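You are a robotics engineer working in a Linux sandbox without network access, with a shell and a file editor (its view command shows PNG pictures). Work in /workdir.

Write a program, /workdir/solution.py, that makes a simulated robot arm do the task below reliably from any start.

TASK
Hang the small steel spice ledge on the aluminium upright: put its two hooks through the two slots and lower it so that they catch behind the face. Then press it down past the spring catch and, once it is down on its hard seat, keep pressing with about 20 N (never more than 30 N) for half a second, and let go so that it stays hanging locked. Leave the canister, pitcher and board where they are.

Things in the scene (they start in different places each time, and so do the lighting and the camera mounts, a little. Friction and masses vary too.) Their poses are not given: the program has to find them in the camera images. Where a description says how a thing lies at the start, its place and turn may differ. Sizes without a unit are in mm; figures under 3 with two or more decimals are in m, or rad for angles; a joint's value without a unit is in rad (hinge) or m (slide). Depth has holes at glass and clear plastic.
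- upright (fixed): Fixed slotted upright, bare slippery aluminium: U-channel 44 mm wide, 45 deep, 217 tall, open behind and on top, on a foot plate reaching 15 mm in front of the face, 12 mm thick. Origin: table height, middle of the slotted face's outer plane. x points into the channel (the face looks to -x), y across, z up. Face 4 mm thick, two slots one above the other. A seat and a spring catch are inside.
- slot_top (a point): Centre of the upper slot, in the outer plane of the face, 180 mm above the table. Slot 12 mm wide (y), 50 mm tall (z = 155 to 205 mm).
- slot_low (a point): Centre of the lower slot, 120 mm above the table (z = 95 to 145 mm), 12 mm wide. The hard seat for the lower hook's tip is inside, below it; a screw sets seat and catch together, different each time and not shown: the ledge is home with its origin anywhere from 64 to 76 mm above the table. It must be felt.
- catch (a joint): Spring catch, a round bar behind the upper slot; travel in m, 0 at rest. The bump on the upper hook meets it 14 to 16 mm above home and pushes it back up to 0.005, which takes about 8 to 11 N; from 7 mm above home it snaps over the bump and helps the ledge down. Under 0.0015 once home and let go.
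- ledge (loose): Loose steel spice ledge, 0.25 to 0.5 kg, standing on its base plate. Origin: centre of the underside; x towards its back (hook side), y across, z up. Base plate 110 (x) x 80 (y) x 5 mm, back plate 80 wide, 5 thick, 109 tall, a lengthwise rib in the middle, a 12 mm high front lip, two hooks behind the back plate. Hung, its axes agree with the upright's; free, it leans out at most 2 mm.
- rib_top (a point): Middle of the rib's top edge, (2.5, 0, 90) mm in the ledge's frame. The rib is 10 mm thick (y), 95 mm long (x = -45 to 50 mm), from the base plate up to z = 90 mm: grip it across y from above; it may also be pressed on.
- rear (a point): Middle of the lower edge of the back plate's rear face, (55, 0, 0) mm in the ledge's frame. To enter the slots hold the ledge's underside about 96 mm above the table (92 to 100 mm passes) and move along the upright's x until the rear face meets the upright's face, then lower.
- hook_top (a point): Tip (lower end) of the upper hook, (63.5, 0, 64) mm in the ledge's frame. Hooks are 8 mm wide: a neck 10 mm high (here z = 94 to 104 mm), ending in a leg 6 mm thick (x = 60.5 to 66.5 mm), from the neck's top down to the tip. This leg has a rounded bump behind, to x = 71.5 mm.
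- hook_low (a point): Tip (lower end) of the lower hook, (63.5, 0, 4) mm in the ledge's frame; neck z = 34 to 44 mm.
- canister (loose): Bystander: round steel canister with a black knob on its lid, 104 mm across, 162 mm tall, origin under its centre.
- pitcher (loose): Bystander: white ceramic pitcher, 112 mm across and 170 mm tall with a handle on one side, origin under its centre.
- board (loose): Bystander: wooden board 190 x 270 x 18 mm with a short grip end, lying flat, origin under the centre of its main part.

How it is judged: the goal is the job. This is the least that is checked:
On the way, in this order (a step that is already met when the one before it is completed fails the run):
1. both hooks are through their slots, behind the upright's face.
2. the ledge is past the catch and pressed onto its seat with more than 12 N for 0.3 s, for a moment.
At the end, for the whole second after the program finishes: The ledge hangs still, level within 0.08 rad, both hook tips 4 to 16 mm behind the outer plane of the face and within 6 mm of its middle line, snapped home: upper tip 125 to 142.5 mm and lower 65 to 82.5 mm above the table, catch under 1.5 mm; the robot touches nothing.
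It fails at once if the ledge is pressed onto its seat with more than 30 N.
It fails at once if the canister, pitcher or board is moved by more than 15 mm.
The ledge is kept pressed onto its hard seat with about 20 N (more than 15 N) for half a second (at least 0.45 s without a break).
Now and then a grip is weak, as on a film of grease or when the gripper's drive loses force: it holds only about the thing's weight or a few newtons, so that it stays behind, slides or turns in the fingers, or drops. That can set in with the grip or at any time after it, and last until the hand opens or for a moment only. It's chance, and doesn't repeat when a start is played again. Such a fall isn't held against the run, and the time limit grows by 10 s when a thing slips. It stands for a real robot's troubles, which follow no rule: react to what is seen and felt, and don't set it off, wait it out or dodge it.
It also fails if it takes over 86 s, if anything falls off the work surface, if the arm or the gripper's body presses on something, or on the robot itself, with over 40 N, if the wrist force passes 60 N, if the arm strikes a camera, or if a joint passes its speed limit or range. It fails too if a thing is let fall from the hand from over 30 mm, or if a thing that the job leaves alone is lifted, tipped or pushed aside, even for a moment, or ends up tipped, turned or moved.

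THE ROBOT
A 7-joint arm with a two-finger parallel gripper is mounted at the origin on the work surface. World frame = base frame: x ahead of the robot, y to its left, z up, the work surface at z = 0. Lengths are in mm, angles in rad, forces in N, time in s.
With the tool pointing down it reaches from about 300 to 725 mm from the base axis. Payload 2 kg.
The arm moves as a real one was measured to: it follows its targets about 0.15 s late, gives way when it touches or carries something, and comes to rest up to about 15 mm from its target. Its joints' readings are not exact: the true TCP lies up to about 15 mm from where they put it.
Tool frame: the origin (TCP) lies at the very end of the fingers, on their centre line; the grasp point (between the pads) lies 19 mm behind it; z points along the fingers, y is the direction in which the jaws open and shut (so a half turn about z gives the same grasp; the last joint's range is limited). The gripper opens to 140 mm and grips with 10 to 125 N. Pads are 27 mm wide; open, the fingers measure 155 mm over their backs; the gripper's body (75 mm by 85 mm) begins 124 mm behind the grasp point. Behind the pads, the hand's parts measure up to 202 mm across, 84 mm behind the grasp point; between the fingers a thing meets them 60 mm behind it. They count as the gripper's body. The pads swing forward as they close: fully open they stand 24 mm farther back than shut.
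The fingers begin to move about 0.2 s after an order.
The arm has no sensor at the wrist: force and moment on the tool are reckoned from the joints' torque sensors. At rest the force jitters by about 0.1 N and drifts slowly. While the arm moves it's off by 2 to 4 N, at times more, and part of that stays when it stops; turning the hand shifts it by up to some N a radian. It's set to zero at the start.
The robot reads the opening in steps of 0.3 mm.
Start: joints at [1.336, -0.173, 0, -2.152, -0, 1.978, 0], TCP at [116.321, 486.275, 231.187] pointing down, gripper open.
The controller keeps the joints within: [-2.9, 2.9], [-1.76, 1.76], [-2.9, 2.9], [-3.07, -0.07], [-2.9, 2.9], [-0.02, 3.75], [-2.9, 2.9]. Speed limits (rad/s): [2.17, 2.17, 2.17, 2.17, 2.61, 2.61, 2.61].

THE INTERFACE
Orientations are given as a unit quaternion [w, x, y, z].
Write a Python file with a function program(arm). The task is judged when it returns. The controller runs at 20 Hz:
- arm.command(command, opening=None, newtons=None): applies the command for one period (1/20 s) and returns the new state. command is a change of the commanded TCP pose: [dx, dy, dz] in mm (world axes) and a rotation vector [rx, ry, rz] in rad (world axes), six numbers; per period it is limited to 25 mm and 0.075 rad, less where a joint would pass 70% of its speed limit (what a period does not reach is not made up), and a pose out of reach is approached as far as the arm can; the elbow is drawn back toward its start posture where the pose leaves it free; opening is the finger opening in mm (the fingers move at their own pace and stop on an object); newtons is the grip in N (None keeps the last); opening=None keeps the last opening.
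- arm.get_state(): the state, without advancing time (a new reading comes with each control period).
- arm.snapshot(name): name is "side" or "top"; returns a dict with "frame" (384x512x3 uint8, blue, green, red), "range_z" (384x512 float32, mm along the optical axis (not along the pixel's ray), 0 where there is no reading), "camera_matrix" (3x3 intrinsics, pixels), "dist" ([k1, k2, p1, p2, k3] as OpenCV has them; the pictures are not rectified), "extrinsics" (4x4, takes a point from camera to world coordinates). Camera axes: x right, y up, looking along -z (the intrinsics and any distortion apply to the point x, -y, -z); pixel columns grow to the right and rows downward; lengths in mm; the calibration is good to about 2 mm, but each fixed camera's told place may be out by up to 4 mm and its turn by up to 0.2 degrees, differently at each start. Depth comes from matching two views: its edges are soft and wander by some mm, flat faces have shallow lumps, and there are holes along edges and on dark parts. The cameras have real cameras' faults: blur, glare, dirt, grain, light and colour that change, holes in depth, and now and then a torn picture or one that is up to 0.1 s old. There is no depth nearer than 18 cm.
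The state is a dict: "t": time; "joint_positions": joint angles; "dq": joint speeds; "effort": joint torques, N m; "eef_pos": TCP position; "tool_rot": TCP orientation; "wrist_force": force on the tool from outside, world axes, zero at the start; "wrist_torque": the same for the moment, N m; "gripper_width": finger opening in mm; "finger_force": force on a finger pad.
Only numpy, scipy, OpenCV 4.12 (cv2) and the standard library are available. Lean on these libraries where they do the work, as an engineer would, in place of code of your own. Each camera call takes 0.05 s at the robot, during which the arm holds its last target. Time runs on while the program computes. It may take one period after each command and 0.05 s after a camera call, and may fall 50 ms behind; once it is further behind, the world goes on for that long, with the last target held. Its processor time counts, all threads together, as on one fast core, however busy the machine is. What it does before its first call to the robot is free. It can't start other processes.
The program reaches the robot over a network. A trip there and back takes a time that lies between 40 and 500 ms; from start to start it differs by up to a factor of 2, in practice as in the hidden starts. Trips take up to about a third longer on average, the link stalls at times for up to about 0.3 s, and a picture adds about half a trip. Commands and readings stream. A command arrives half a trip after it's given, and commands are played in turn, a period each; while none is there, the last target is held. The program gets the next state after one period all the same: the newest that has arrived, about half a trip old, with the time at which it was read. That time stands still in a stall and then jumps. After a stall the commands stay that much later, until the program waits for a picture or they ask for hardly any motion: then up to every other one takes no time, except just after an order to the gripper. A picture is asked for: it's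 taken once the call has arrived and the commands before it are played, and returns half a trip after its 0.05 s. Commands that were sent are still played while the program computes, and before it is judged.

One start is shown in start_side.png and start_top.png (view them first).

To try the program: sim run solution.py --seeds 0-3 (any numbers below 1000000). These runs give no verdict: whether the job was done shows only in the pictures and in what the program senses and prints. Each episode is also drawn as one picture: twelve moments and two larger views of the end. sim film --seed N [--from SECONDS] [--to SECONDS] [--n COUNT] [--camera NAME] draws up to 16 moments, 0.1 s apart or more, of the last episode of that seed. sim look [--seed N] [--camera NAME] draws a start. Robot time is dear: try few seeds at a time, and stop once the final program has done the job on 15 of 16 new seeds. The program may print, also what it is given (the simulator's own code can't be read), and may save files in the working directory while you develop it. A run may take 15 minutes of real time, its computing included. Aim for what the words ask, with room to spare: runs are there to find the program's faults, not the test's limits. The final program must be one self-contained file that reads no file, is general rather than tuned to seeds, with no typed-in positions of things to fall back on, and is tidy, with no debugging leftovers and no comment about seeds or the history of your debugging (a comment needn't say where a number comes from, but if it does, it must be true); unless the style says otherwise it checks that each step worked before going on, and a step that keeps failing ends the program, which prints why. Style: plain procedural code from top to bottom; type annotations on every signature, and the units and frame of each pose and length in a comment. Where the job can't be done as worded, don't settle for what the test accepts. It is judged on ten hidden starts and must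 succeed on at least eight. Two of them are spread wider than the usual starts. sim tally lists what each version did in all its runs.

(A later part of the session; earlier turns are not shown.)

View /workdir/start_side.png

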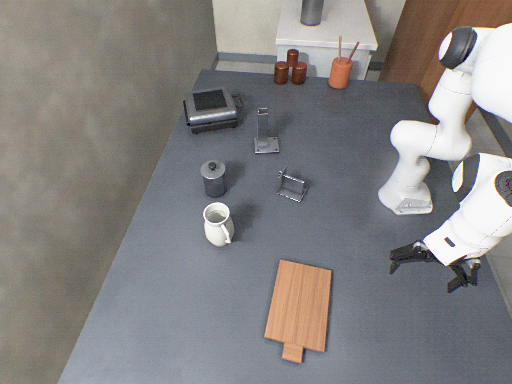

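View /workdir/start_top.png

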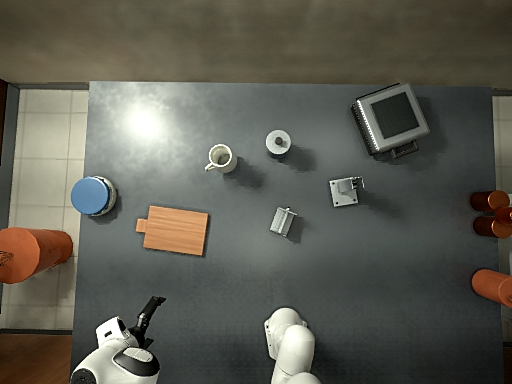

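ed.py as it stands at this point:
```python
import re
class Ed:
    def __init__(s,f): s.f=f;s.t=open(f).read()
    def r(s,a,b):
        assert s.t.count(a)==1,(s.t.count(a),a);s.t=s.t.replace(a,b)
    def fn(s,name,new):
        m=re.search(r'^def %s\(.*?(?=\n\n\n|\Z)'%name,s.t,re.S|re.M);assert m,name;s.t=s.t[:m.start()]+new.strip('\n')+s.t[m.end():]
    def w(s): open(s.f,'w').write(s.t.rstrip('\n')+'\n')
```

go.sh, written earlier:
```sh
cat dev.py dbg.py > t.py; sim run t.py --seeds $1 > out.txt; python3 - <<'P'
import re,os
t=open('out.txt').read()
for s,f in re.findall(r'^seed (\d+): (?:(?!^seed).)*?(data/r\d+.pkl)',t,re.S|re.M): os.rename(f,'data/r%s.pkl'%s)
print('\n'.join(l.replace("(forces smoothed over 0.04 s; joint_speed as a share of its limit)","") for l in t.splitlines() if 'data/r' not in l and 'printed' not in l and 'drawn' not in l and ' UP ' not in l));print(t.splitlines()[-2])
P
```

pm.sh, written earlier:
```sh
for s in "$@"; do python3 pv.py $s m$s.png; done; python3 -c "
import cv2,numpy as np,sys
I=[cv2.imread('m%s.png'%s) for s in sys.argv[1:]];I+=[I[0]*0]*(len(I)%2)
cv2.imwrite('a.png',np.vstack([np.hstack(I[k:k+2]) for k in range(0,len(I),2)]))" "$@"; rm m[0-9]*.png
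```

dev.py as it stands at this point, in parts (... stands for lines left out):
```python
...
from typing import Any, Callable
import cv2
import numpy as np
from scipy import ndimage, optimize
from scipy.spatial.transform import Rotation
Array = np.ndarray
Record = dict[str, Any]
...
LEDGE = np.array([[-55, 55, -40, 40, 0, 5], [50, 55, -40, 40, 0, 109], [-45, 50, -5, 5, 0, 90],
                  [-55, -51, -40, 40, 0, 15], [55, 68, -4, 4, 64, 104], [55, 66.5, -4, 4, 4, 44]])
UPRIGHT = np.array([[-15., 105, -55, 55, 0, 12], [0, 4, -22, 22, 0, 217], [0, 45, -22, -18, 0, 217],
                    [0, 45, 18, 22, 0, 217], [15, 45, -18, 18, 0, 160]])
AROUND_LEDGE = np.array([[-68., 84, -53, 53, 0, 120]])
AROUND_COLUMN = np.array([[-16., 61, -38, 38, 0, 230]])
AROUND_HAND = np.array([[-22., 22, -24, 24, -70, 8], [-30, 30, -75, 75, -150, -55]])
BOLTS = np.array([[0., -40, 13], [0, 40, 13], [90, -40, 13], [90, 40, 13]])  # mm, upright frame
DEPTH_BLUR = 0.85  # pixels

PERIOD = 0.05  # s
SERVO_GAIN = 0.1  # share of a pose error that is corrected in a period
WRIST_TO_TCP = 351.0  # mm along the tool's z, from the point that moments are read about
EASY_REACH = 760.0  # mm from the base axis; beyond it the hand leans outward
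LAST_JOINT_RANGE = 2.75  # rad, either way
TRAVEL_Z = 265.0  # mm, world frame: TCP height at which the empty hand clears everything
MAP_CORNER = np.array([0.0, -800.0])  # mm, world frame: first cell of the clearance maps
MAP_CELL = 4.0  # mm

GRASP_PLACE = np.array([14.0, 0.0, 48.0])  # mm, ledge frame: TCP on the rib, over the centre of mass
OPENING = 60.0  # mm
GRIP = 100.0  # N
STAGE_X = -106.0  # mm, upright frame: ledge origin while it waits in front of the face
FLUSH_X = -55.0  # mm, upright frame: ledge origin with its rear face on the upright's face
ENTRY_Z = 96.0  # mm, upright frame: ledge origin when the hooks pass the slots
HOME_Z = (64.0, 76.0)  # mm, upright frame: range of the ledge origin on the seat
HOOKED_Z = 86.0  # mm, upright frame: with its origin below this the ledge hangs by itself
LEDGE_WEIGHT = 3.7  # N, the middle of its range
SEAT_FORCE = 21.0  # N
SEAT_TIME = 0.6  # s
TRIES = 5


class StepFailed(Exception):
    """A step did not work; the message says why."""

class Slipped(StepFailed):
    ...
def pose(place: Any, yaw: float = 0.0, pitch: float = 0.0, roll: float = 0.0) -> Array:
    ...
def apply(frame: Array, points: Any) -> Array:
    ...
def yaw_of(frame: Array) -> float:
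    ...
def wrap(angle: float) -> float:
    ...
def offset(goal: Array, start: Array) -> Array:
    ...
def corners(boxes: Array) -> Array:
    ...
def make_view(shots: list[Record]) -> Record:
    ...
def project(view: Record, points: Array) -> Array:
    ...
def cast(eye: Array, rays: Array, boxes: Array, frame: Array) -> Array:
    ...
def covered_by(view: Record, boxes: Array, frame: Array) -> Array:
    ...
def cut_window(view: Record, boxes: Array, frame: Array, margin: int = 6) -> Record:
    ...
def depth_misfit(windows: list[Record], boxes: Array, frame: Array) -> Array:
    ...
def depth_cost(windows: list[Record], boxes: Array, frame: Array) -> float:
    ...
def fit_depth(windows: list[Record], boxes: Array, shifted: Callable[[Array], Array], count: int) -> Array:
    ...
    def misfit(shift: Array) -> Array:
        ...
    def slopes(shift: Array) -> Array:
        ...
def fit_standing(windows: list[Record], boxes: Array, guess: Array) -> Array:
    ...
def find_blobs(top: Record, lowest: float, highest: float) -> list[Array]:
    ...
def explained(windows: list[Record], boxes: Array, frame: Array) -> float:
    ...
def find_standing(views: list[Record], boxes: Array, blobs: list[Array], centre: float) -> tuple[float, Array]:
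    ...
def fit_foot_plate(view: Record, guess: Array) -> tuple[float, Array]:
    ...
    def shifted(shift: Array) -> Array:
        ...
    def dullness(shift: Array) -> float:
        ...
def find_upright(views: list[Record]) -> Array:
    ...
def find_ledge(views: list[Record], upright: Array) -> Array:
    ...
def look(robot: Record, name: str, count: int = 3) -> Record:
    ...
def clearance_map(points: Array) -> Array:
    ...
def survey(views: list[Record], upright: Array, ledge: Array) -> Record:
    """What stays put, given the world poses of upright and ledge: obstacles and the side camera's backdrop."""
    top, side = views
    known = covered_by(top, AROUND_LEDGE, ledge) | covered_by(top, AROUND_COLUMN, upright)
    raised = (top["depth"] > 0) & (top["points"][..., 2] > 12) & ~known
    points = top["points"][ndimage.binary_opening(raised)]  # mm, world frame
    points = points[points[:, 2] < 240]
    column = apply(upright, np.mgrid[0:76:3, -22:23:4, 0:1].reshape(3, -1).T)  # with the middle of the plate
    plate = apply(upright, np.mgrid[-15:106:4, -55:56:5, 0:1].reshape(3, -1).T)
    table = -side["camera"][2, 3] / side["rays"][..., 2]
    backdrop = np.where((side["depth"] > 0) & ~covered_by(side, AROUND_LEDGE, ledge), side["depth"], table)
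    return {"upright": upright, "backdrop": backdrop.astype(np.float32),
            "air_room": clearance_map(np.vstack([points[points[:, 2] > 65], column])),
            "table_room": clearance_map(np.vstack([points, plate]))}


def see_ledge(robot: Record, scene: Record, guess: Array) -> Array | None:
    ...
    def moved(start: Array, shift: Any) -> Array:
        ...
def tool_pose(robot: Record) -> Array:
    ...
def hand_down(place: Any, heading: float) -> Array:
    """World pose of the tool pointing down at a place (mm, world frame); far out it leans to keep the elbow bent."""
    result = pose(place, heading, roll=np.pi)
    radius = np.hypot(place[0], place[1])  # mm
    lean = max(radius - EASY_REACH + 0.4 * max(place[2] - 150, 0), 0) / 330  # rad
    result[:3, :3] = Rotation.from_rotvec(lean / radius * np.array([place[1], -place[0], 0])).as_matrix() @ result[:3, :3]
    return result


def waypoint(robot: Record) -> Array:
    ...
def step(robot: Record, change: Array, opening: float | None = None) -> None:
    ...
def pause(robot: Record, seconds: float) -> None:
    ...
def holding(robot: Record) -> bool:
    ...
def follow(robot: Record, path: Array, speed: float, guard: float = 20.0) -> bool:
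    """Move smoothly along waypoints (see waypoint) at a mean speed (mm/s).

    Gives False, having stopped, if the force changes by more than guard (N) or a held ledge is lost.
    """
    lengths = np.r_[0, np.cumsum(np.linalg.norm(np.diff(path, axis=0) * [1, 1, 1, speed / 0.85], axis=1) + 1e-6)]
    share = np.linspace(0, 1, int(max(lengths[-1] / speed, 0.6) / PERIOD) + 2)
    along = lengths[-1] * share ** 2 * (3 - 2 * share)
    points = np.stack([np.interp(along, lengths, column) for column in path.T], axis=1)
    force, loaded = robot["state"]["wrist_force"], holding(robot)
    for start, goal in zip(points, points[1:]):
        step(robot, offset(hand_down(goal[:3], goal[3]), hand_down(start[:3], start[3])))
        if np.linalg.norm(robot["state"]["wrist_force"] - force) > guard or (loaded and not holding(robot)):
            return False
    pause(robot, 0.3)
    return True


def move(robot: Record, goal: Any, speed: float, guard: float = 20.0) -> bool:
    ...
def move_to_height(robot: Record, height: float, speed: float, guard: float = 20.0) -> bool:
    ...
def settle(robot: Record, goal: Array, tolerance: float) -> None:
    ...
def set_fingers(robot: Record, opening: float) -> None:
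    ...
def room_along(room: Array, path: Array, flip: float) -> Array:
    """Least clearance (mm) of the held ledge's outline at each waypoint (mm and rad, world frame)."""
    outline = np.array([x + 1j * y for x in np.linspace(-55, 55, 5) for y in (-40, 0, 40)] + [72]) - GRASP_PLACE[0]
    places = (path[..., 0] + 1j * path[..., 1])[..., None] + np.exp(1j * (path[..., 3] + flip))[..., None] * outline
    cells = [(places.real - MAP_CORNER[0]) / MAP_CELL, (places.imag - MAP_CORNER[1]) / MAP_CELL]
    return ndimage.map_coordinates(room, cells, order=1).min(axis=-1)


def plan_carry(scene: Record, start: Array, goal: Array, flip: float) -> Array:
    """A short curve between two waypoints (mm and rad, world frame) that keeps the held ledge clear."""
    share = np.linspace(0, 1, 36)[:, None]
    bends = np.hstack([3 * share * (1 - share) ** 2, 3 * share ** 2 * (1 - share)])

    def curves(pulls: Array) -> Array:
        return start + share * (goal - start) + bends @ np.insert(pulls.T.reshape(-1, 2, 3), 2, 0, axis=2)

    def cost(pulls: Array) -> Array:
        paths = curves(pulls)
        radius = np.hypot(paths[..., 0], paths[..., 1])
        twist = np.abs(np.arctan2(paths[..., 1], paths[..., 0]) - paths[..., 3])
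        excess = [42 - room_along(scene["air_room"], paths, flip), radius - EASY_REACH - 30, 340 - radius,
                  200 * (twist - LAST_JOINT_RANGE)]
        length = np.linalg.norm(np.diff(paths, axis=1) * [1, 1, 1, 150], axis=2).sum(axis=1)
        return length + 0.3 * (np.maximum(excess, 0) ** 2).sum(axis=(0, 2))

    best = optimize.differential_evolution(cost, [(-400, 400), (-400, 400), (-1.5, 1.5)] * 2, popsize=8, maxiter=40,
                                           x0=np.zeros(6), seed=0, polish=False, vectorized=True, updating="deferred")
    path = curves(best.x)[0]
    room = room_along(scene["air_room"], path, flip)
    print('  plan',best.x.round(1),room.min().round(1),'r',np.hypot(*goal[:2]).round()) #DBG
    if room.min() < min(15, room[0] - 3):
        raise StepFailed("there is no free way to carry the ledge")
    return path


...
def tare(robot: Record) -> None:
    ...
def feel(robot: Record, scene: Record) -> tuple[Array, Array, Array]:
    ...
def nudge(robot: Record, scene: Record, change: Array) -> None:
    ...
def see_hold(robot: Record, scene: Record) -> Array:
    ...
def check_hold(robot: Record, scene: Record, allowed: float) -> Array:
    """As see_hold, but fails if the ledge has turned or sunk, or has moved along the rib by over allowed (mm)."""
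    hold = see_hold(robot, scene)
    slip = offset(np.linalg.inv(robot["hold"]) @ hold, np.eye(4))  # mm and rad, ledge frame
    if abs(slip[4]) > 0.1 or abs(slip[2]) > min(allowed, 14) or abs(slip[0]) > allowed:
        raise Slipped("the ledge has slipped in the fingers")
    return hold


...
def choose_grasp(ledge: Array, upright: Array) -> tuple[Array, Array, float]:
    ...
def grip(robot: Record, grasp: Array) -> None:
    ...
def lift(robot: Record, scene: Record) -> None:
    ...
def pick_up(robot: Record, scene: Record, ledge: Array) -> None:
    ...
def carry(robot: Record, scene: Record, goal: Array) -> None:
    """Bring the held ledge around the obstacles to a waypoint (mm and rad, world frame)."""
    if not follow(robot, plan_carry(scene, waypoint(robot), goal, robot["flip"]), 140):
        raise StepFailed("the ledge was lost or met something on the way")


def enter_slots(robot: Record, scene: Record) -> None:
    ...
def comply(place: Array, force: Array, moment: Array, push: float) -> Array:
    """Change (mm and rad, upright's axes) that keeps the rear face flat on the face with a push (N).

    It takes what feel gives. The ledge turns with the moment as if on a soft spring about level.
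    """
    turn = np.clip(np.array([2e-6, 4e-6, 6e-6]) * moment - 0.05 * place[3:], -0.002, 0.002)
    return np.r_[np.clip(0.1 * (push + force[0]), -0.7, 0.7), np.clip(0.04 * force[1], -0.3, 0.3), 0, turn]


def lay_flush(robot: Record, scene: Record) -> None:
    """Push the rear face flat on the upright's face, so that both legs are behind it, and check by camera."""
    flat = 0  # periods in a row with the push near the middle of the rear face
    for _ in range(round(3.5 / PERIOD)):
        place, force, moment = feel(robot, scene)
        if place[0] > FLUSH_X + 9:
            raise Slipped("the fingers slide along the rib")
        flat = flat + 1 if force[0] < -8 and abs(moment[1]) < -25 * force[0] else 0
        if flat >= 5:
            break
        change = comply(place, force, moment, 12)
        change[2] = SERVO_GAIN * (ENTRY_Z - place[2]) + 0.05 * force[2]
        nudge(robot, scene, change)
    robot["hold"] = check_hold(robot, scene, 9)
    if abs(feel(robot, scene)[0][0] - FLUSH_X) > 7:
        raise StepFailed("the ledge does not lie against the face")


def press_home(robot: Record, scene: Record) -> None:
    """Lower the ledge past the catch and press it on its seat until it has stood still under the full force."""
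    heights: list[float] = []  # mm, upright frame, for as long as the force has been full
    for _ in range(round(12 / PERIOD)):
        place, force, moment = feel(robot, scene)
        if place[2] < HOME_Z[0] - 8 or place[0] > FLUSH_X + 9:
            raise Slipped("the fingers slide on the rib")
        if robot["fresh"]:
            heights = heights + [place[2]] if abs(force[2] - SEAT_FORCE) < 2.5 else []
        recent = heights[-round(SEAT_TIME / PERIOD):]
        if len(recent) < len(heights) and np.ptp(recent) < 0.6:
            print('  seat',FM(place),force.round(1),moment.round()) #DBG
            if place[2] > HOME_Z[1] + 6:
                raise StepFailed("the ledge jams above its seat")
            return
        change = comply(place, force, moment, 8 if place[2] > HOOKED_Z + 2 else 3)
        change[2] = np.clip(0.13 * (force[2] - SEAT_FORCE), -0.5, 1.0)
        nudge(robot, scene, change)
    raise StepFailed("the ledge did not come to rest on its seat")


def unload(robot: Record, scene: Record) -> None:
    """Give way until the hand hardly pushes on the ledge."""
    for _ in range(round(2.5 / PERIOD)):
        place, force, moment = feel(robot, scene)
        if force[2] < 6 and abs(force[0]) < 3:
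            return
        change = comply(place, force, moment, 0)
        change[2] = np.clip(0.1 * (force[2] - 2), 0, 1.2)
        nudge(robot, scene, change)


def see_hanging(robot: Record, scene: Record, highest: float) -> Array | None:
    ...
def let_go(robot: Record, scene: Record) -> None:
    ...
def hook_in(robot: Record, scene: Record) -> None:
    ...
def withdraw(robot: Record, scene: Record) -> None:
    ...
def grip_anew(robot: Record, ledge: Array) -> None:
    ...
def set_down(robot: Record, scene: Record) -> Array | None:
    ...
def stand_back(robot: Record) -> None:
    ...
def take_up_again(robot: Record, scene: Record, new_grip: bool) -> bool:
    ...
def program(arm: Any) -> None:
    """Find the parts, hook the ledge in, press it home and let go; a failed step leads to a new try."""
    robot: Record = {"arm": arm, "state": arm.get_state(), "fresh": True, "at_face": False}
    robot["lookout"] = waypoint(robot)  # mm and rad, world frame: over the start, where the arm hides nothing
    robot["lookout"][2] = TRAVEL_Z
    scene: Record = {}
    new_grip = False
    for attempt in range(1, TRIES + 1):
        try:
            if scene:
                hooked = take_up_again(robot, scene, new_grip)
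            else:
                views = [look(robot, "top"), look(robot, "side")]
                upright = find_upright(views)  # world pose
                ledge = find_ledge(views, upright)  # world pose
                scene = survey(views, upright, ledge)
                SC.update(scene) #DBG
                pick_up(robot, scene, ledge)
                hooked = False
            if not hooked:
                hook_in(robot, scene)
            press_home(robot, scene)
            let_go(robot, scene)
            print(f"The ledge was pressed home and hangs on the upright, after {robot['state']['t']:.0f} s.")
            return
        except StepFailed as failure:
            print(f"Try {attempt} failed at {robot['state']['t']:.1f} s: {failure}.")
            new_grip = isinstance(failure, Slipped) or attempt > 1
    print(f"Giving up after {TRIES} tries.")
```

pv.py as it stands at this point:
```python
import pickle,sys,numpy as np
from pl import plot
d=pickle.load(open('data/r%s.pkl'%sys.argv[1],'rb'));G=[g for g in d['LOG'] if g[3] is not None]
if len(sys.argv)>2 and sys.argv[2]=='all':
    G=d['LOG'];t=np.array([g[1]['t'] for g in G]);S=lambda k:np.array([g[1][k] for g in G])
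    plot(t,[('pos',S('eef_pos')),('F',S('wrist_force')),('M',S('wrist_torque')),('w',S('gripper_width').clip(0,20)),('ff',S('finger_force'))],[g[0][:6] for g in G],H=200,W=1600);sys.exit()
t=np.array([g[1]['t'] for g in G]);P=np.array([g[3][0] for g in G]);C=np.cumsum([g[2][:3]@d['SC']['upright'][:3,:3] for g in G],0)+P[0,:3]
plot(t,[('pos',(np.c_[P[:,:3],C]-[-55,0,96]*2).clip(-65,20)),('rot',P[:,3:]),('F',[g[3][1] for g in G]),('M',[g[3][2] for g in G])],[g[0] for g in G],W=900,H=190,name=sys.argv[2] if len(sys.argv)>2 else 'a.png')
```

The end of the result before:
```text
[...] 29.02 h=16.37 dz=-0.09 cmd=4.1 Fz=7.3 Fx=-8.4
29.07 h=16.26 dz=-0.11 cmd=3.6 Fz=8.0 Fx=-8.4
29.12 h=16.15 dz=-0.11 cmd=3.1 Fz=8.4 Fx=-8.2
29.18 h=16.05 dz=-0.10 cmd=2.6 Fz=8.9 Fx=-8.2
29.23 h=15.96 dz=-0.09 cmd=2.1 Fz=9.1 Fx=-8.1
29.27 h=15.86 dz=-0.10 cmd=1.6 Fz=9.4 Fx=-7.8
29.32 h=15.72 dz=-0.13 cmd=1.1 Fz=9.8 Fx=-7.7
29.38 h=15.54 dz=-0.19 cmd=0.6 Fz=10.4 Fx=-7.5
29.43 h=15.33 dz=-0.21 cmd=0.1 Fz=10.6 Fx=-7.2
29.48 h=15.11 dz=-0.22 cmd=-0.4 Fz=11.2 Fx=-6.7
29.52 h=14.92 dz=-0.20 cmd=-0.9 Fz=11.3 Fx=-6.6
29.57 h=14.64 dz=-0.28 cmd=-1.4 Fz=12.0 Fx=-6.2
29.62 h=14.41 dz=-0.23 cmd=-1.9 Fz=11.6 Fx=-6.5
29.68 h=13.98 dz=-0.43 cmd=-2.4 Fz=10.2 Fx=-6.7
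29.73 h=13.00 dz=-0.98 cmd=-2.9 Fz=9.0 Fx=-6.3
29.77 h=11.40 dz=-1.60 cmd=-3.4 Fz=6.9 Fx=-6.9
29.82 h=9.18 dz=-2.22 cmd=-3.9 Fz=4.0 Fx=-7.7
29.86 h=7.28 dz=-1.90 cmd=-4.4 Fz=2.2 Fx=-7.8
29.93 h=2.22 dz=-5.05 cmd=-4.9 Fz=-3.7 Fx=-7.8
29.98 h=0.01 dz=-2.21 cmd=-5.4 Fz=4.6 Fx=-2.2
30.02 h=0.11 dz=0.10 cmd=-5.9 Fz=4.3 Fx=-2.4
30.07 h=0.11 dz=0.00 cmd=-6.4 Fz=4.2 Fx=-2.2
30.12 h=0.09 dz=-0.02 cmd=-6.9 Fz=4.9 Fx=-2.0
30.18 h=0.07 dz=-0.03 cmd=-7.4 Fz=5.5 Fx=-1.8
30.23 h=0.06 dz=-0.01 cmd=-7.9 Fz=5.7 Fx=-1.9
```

```bash
cd /workdir; python3 - <<'E'
from ed import Ed
e=Ed('dev.py')
e.r('''            "air_room": clearance_map(np.vstack([points[points[:, 2] > 65], column])),
''','''            "column_room": clearance_map(column), "bystander_room": clearance_map(points[points[:, 2] > 65]),
''')
e.r("0.4 * max(place[2] - 150, 0)","0.35 * max(place[2] - 150, 0)")
e.fn('plan_carry','''
def plan_curve(scene: Record, start: Array, goal: Array, flip: float, shyness: float) -> Array:
    """A short curve between two waypoints (mm and rad, world frame) that keeps the held ledge off the upright.

    shyness (0 to 1) is how much keeping off the bystanders counts beside that.
    """
    share = np.linspace(0, 1, 36)[:, None]
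    bends = np.hstack([3 * share * (1 - share) ** 2, 3 * share ** 2 * (1 - share)])

    def curves(pulls: Array) -> Array:
        return start + share * (goal - start) + bends @ np.insert(pulls.T.reshape(-1, 2, 3), 2, 0, axis=2)

    def cost(pulls: Array) -> Array:
        paths = curves(pulls)
        radius = np.hypot(paths[..., 0], paths[..., 1])  # mm from the base axis
        twist = np.abs(np.arctan2(paths[..., 1], paths[..., 0]) - paths[..., 3])  # rad at the last joint
        excess = [44 - room_along(scene["column_room"], paths, flip),
                  shyness * (55 - room_along(scene["bystander_room"], paths, flip)),
                  radius - EASY_REACH - 30, 340 - radius, 200 * (twist - LAST_JOINT_RANGE)]
        length = np.linalg.norm(np.diff(paths, axis=1) * [1, 1, 1, 150], axis=2).sum(axis=1)
        return length + 0.3 * (np.maximum(excess, 0) ** 2).sum(axis=(0, 2))

    best = optimize.differential_evolution(cost, [(-400, 400), (-400, 400), (-1.5, 1.5)] * 2, popsize=8, maxiter=40,
                                           x0=np.zeros(6), rng=0, polish=False, vectorized=True, updating="deferred")
    return curves(best.x)[0]


def keeps_clear(room: Array, path: Array, flip: float, margin: float) -> bool:
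    """Whether waypoints (mm and rad, world frame) leave the held ledge a margin (mm), or as much as their ends do."""
    along = room_along(room, path, flip)
    print('  room',along.min().round(1),'r',np.hypot(*path[-1,:2]).round()) #DBG
    return bool(along.min() >= min(margin, along[0] - 4, along[-1] - 4))


def plan_carry(scene: Record, start: Array, goal: Array, flip: float) -> list[Array]:
    """Legs of waypoints (mm and rad, world frame) for the held ledge: level if there is room, else up and over."""
    level = plan_curve(scene, start, goal, flip, 1.0)
    if keeps_clear(scene["column_room"], level, flip, 28) and keeps_clear(scene["bystander_room"], level, flip, 38):
        return [level]
    raised = [np.r_[end[:2], OVERPASS_Z, end[3]] for end in (start, goal)]
    over = plan_curve(scene, *raised, flip, 0.1)
    if not keeps_clear(scene["column_room"], over, flip, 20):
        raise StepFailed("there is no free way to carry the ledge")
    return [np.array([start, raised[0]]), over, np.array([raised[1], goal])]
''')
e.r('''    if not follow(robot, plan_carry(scene, waypoint(robot), goal, robot["flip"]), 140):
        raise StepFailed("the ledge was lost or met something on the way")''','''    for leg in plan_carry(scene, waypoint(robot), goal, robot["flip"]):
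        if not follow(robot, leg, 140):
            raise StepFailed("the ledge was lost or met something on the way")''')
e.r("int(max(lengths[-1] / speed, 0.6) / PERIOD) + 2)","int(max(lengths[-1] / speed, 0.1 * np.sqrt(lengths[-1])) / PERIOD) + 2)")
e.r("MAP_CORNER = ","OVERPASS_Z = 250.0  # mm, world frame: TCP height at which the held ledge clears the bystanders\nMAP_CORNER = ")
e.r('''    turn = np.clip(np.array([2e-6, 4e-6, 6e-6]) * moment - 0.05 * place[3:], -0.002, 0.002)
''','''    beyond_noise = moment - np.clip(moment, [-200, -150, -50], [200, 150, 50])
    turn = np.clip(np.array([2e-6, 3.5e-6, 6e-6]) * beyond_noise - 0.03 * place[3:], -0.0015, 0.0015)
''')
e.r("round(3.5 / PERIOD)","round(2.5 / PERIOD)")
e.fn('press_home','''
def press_home(robot: Record, scene: Record) -> None:
    """Lower the ledge past the catch and press it on its seat until it has stood still under the full force."""
    history = np.empty((0, 3))  # time (s), height (mm, upright frame) and upward force (N) of each reading
    eased = 0.0  # mm by which the command stands above the lowest it has been
    for _ in range(round(18 / PERIOD)):
        place, force, moment = feel(robot, scene)
        if place[2] < HOME_Z[0] - 8 or place[0] > FLUSH_X + 9:
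            raise Slipped("the fingers slide on the rib")
        history = np.vstack([history, [robot["state"]["t"], place[2], force[2]]])
        times, heights, forces = history[history[:, 0] >= history[-1, 0] - SEAT_TIME - PERIOD].T
        if np.ptp(times) >= SEAT_TIME and np.ptp(heights) < 0.6 and np.abs(forces - SEAT_FORCE).max() < 2:
            print('  seat',FM(place),force.round(1),moment.round(),IMPACT(history)) #DBG
            if place[2] > HOME_Z[1] + 6:
                raise StepFailed("the ledge jams above its seat")
            return
        change = comply(place, force, moment, 8 if place[2] > HOOKED_Z + 2 else 2)
        change[2] = np.clip(0.12 * (force[2] - SEAT_FORCE), -0.5, 1.0)
        if forces.max() > 4.5 and len(history) > 1:
            # As the catch gives, the sprung arm would throw the ledge on its seat, so the command draws back.
            change[2] += np.clip(3 * (history[-2, 1] - place[2]), 0, max(11 - eased, 0))
        eased = max(eased + robot["fresh"] * change[2], 0)
        nudge(robot, scene, change)
    raise StepFailed("the ledge did not come to rest on its seat")
''')
e.r("SEAT_FORCE = 21.0","SEAT_FORCE = 20.0");e.r("SEAT_TIME = 0.6","SEAT_TIME = 0.5")
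e.r("abs(slip[4]) > 0.1 ","abs(slip[4]) > 0.12 ")
e.w()
open('dbg.py','a').write('''
def IMPACT(h):
    h=h[np.r_[True,np.diff(h[:,0])>0]];k=np.argmax(h[:,1]<h[-1,1]+.8);v=-np.diff(h[:,1])/np.diff(h[:,0])
    return 'v_impact %s catch %.1f'%(v[max(k-4,0):k].round(),h[:max(k,1),2].max())
''')
E
cat > ex.py <<'E'
_lg=let_go
def let_go(robot,scene):
    z0=feel(robot,scene)[0][2]
    for i in range(200):
        p,f,m=feel(robot,scene);c=comply(p,f,m,0);c[2]=.35;nudge(robot,scene,c)
        if i%4==0 and f[2]<5:print('   pull %.2f %.1f'%(p[2]-z0,f[2]))
        if p[2]-z0>4:break
    press_home(robot,scene);_lg(robot,scene)
E
sed -i 's/cat dev.py dbg.py/cat dev.py $2 dbg.py/' go.sh; bash go.sh 2-2 ex.py; bash go.sh 3-3; bash go.sh 5-6; bash pm.sh 2 3 5 6
```

View /workdir/a.png

```text
seed 2: ran (55.52 s, 1.02 s of it while the program computed)
  peaks : {'wrist_N': 15.95, 'joint_speed': 0.44}
    LEDGE 0.88 [486.2 202.7] -119.4
      see t=11.8 0.92 [239.7 -330.2 92.8 | -0.014 0.028 1.320] [247.0 -330.0 91.6 | -0.014 0.028 1.320] dp 0.031
      room 32.7 r 755.0
      room 55.5 r 755.0
      see t=19.0 0.93 [-104.5 -0.0 95.7 | 0.005 -0.016 0.006] [-98.6 -17.2 93.7 | 0.005 -0.016 0.006] dp 0.003
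      see t=25.5 0.92 [-53.0 0.1 97.3 | -0.007 0.014 0.015] [-54.1 -0.3 97.9 | -0.007 0.014 0.015] dp 0.031
      seat [-54.4 -1.6 69.6 | -0.019 -0.003 0.012] [ 0.2  1.3 19.6] [-164.   60.   26.] v_impact [37. 45. 53. 44.] catch 13.3
       pull 0.76 4.3
       pull 0.85 2.9
       pull 0.99 1.0
       pull 1.03 0.4
       pull 0.96 -1.1
       pull 0.91 -2.3
       pull 0.92 -3.3
       pull 0.97 -3.9
       pull 0.99 -4.4
       pull 1.01 -4.7
       pull 1.04 -5.1
       pull 1.05 -5.2
       pull 1.10 -5.9
       pull 1.19 -7.5
       pull 1.29 -8.8
       pull 1.41 -10.2
       pull 1.56 -11.4
       pull 2.64 -10.6
      seat [-54.4 -0.2 69.5 | -0.009 -0.003 0.009] [-2.4 -0.4 19.3] [-217. -323.  107.] v_impact [22. 29. 38. 44.] catch 10.7
      see t=54.0 0.96 [-55.0 -0.0 76.0 | 0.000 0.000 -0.000] [-54.9 -0.3 69.1 | 0.000 0.000 -0.000] dp 0.018
    The ledge was pressed home and hangs on the upright, after 54 s.
1 run
seed 2 drawn, picture: /workdir/pics/film_16_2.png
seed 3: ran (86.31 s, 1.8 s of it while the program computed)
  peaks : {'wrist_N': 15.32, 'joint_speed': 0.4}
    LEDGE 0.85 [540.9  61.8] -83.1
      see t=13.5 0.91 [80.5 -273.8 94.2 | 0.015 0.024 1.664] [89.4 -283.1 90.3 | -0.118 0.145 1.662] dp 0.160
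    Try 1 failed at 13.5 s: the ledge has slipped in the fingers.
      see t=19.1 0.8 [91.8 -271.2 0.0 | 0.000 0.000 1.661] [97.3 -271.6 0.5 | 0.000 0.000 1.661] dp 0.001
      see t=25.1 0.86 [95.2 -273.4 99.1 | -0.004 0.003 1.662] [102.8 -281.7 94.7 | -0.130 0.118 1.658] dp 0.151
    Try 2 failed at 25.1 s: the ledge has slipped in the fingers.
      see t=30.4 0.97 [105.2 -271.1 0.0 | 0.000 0.000 1.660] [110.8 -268.3 2.8 | 0.076 -0.069 1.659] dp -0.091
      see t=36.1 0.42 [96.5 -275.0 102.4 | 0.027 0.033 1.661] [72.3 -231.1 39.6 | 0.644 -0.534 1.561] dp -0.750
    Try 3 failed at 36.1 s: the ledge is not seen in the hand.
    LEDGE 0.91 [544.2  83.5] -64.8
      see t=55.3 0.92 [80.4 -296.8 97.4 | 0.022 0.026 1.975] [84.7 -295.8 96.8 | 0.022 0.026 1.975] dp 0.037
      room 8.6 r 760.0
      room 34.8 r 760.0
      see t=64.0 0.89 [-106.1 -0.3 96.2 | -0.010 -0.003 -0.001] [-98.5 -11.6 95.5 | -0.010 -0.003 -0.001] dp -0.006
      see t=71.6 0.91 [-54.5 1.6 97.1 | -0.002 0.002 0.007] [-55.6 1.6 97.8 | -0.002 0.002 0.007] dp -0.025
      seat [-57.7 1.6 67.0 | 0.003 0.011 0.007] [-2.4 -0.6 19.1] [-264.   46.   89.] v_impact [34. 51. 69. 62.] catch 13.2
      see t=84.7 0.92 [-55.0 -0.0 76.0 | 0.000 0.000 -0.000] [-55.5 1.5 67.4 | 0.000 0.000 -0.000] dp -0.019
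    The ledge was pressed home and hangs on the upright, after 85 s.
1 run
seed 3 drawn, picture: /workdir/pics/film_17_3.png
seed 5: ran (67.2 s, 1.19 s of it while the program computed)
  peaks : {'wrist_N': 14.6, 'joint_speed': 0.52}
    LEDGE 0.86 [567.9  10. ] 138.3
    Try 1 failed at 12.6 s: the ledge did not come up with the hand.
    LEDGE 0.85 [577.9  16.9] 136.0
      see t=33.7 0.92 [102.6 -205.6 90.1 | -0.018 0.024 -0.626] [103.4 -206.4 92.7 | -0.018 0.024 -0.626] dp 0.022
      room 33.9 r 781.0
      room 43.2 r 781.0
      see t=39.9 0.81 [-111.1 0.5 96.5 | 0.010 0.060 0.009] [-120.1 -11.4 91.9 | 0.010 0.060 0.009] dp 0.013
      see t=52.1 0.94 [-59.0 3.0 98.4 | -0.003 0.014 0.022] [-56.5 0.5 101.7 | -0.003 0.014 0.022] dp 0.014
      seat [-56.7 1.0 63.5 | -0.003 -0.004 -0.010] [-1.4 -0.1 20.2] [-141.  -73.  -78.] v_impact [35. 44. 54. 60.] catch 12.7
      see t=65.7 0.93 [-55.0 -0.0 76.0 | 0.000 0.000 -0.000] [-56.5 0.9 62.7 | 0.000 0.000 -0.000] dp -0.053
    The ledge was pressed home and hangs on the upright, after 66 s.
seed 6: ran (40.74 s, 1.02 s of it while the program computed)
  peaks : {'wrist_N': 15.7, 'joint_speed': 0.49}
    LEDGE 0.88 [489.5 145.3] -35.3
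      see t=12.1 0.93 [90.2 -346.2 94.6 | 0.019 0.043 2.620] [90.3 -348.0 94.1 | 0.019 0.043 2.620] dp 0.013
      room 34.4 r 680.0
      room 53.5 r 680.0
      see t=18.8 0.9 [-103.3 1.1 96.7 | -0.003 -0.014 -0.001] [-87.6 -13.7 94.2 | -0.003 -0.014 -0.001] dp -0.023
      see t=26.3 0.9 [-55.3 -2.0 98.4 | 0.004 0.015 0.002] [-56.5 -3.1 101.2 | 0.004 0.015 0.002] dp -0.007
      seat [-58.6 -3.3 75.5 | 0.004 0.023 -0.001] [-2.1 -0.6 19.5] [ 80. 138. -81.] v_impact [26. 39. 54. 22.] catch 10.1
      see t=39.3 0.92 [-55.0 0.0 76.0 | 0.000 0.000 0.000] [-57.2 -3.8 73.4 | 0.000 0.000 0.000] dp -0.019
    The ledge was pressed home and hangs on the upright, after 39 s.
2 run
seed 6 drawn, picture: /workdir/pics/film_19_6.png
```

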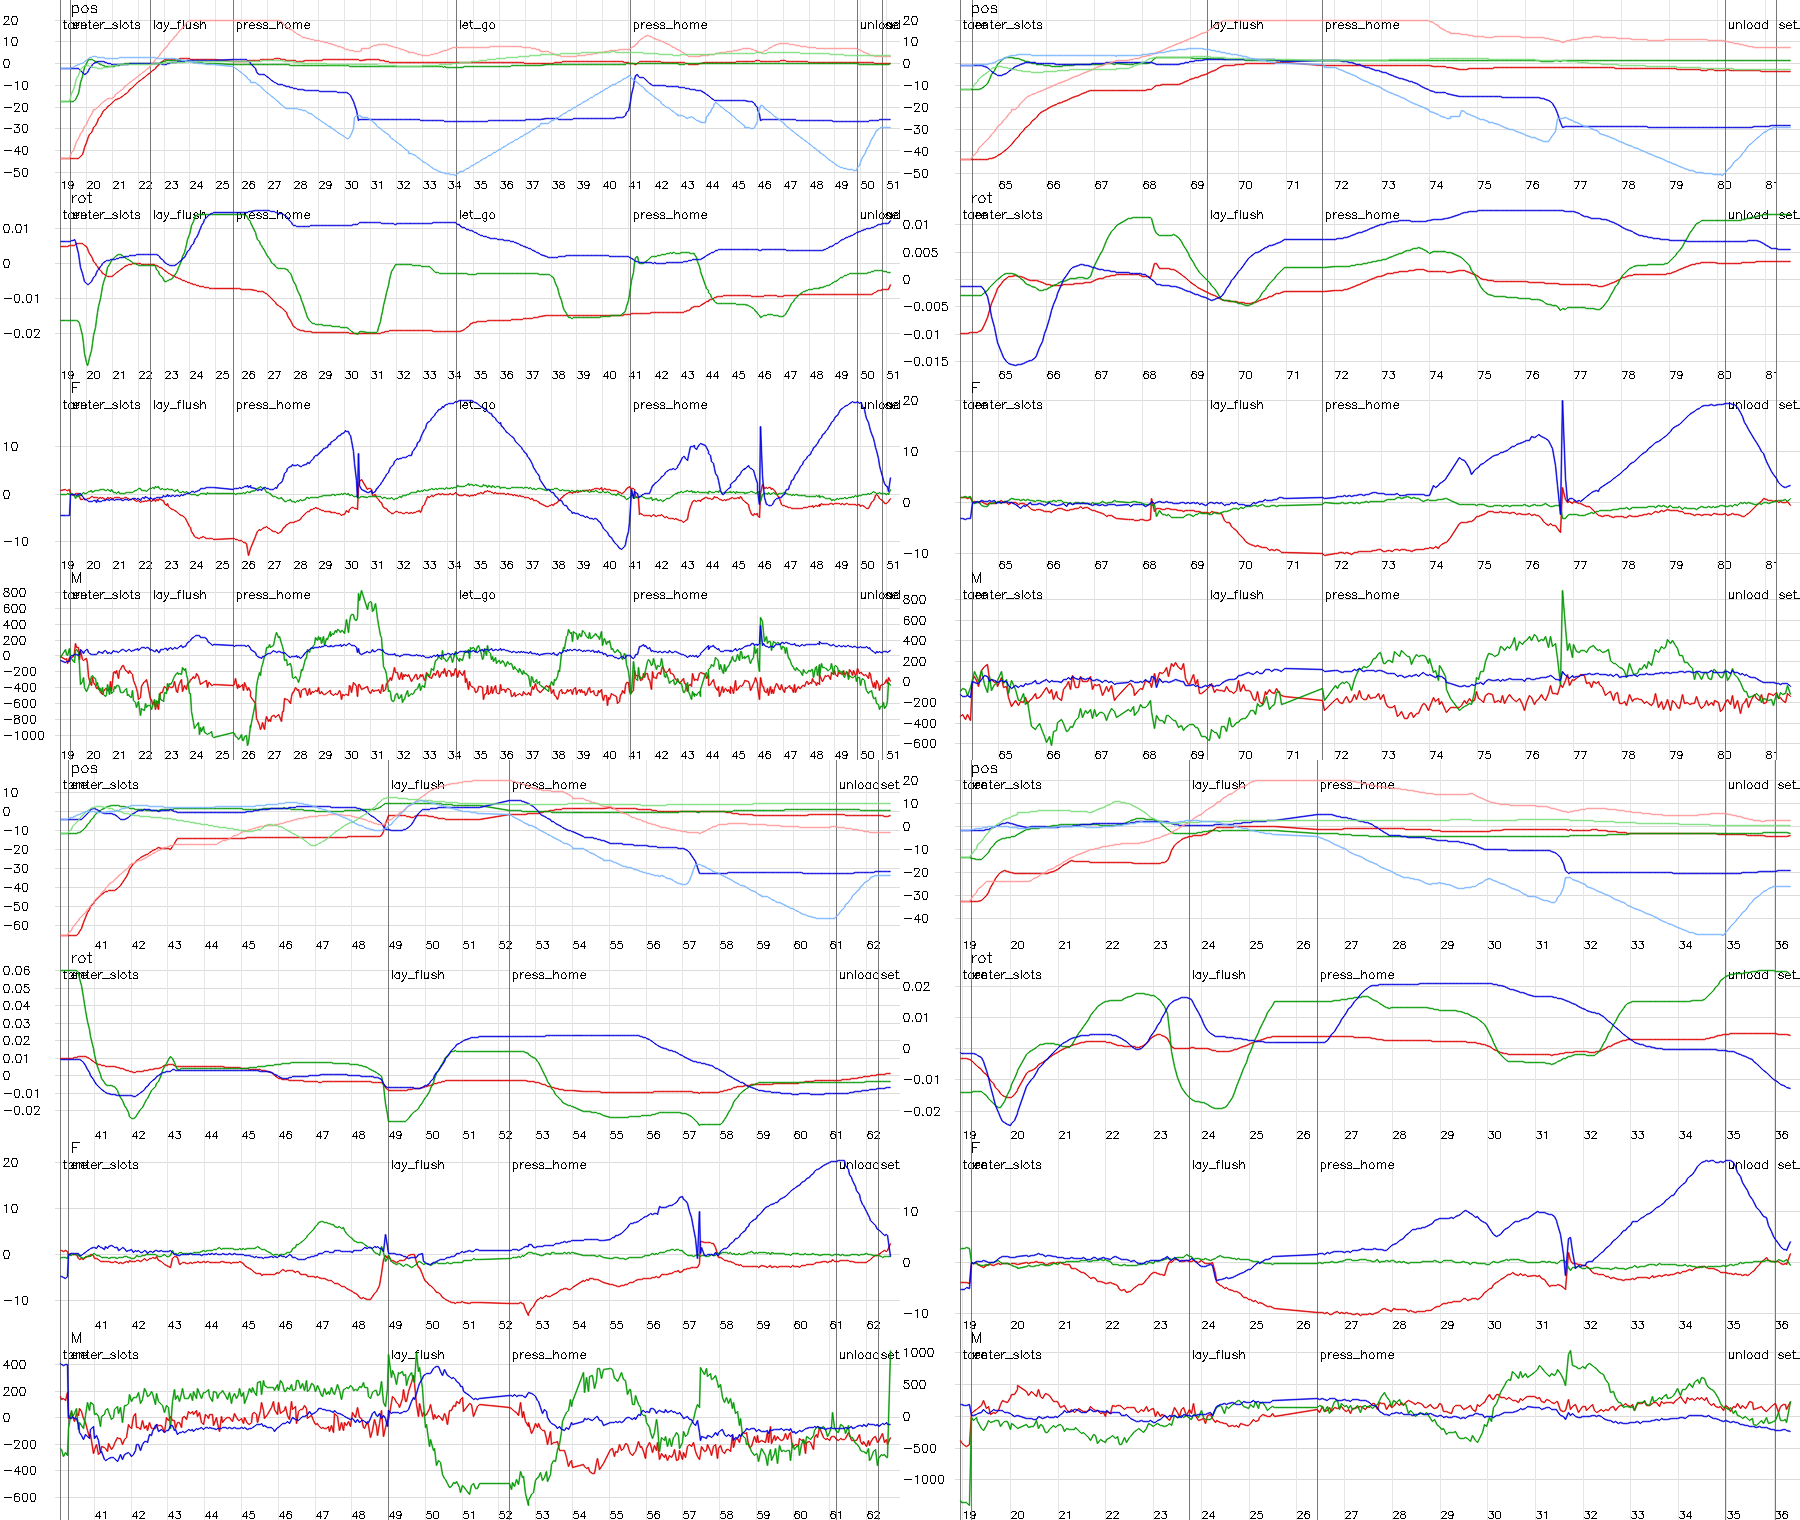

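```bash
cd /workdir; cat > sh.py <<'E'
from dev import *
import pickle,sys
d=pickle.load(open('data/r%s.pkl'%sys.argv[1],'rb'));cols=[]
for name,sh,s,H in d['SHOTS'][2:]:
    if name!='side' or s['eef_pos'][1]>400:continue
    T=tool_pose({'state':s});v=make_view(sh);u0=np.maximum(project(v,T[None,:3,3])[0].astype(int)-35,0)
    im=np.mean([x['frame'] for x in sh],0).astype(np.uint8);h=cv2.applyColorMap(np.clip(v['points'][...,2]/350*255+10,0,255).astype(np.uint8),cv2.COLORMAP_TURBO);h[v['depth']==0]=0
    c=np.vstack([cv2.resize(i[u0[1]:u0[1]+70,u0[0]:u0[0]+70],None,fx=3.5,fy=3.5,interpolation=[2,0][k]) for k,i in enumerate((im,h))]);cv2.putText(c,'%.1f'%s['t'],(3,15),0,.5,(0,255,255));cols.append(c)
cv2.imwrite('b.png',np.hstack(cols[:8]))
E
python3 sh.py 3; python3 pv.py 3 all; mv a.png c.png; python3 pv.py 5 all; python3 -c "
import cv2,numpy as np;cv2.imwrite('a.png',np.hstack([cv2.imread('c.png')[:,:900],cv2.imread('a.png')[:,:600]]))"; sim film --seed 5 --from 10.5 --to 14 --n 8
```

View /workdir/b.png

View /workdir/a.png

```text
picture: /workdir/pics/part_0_5.png
```

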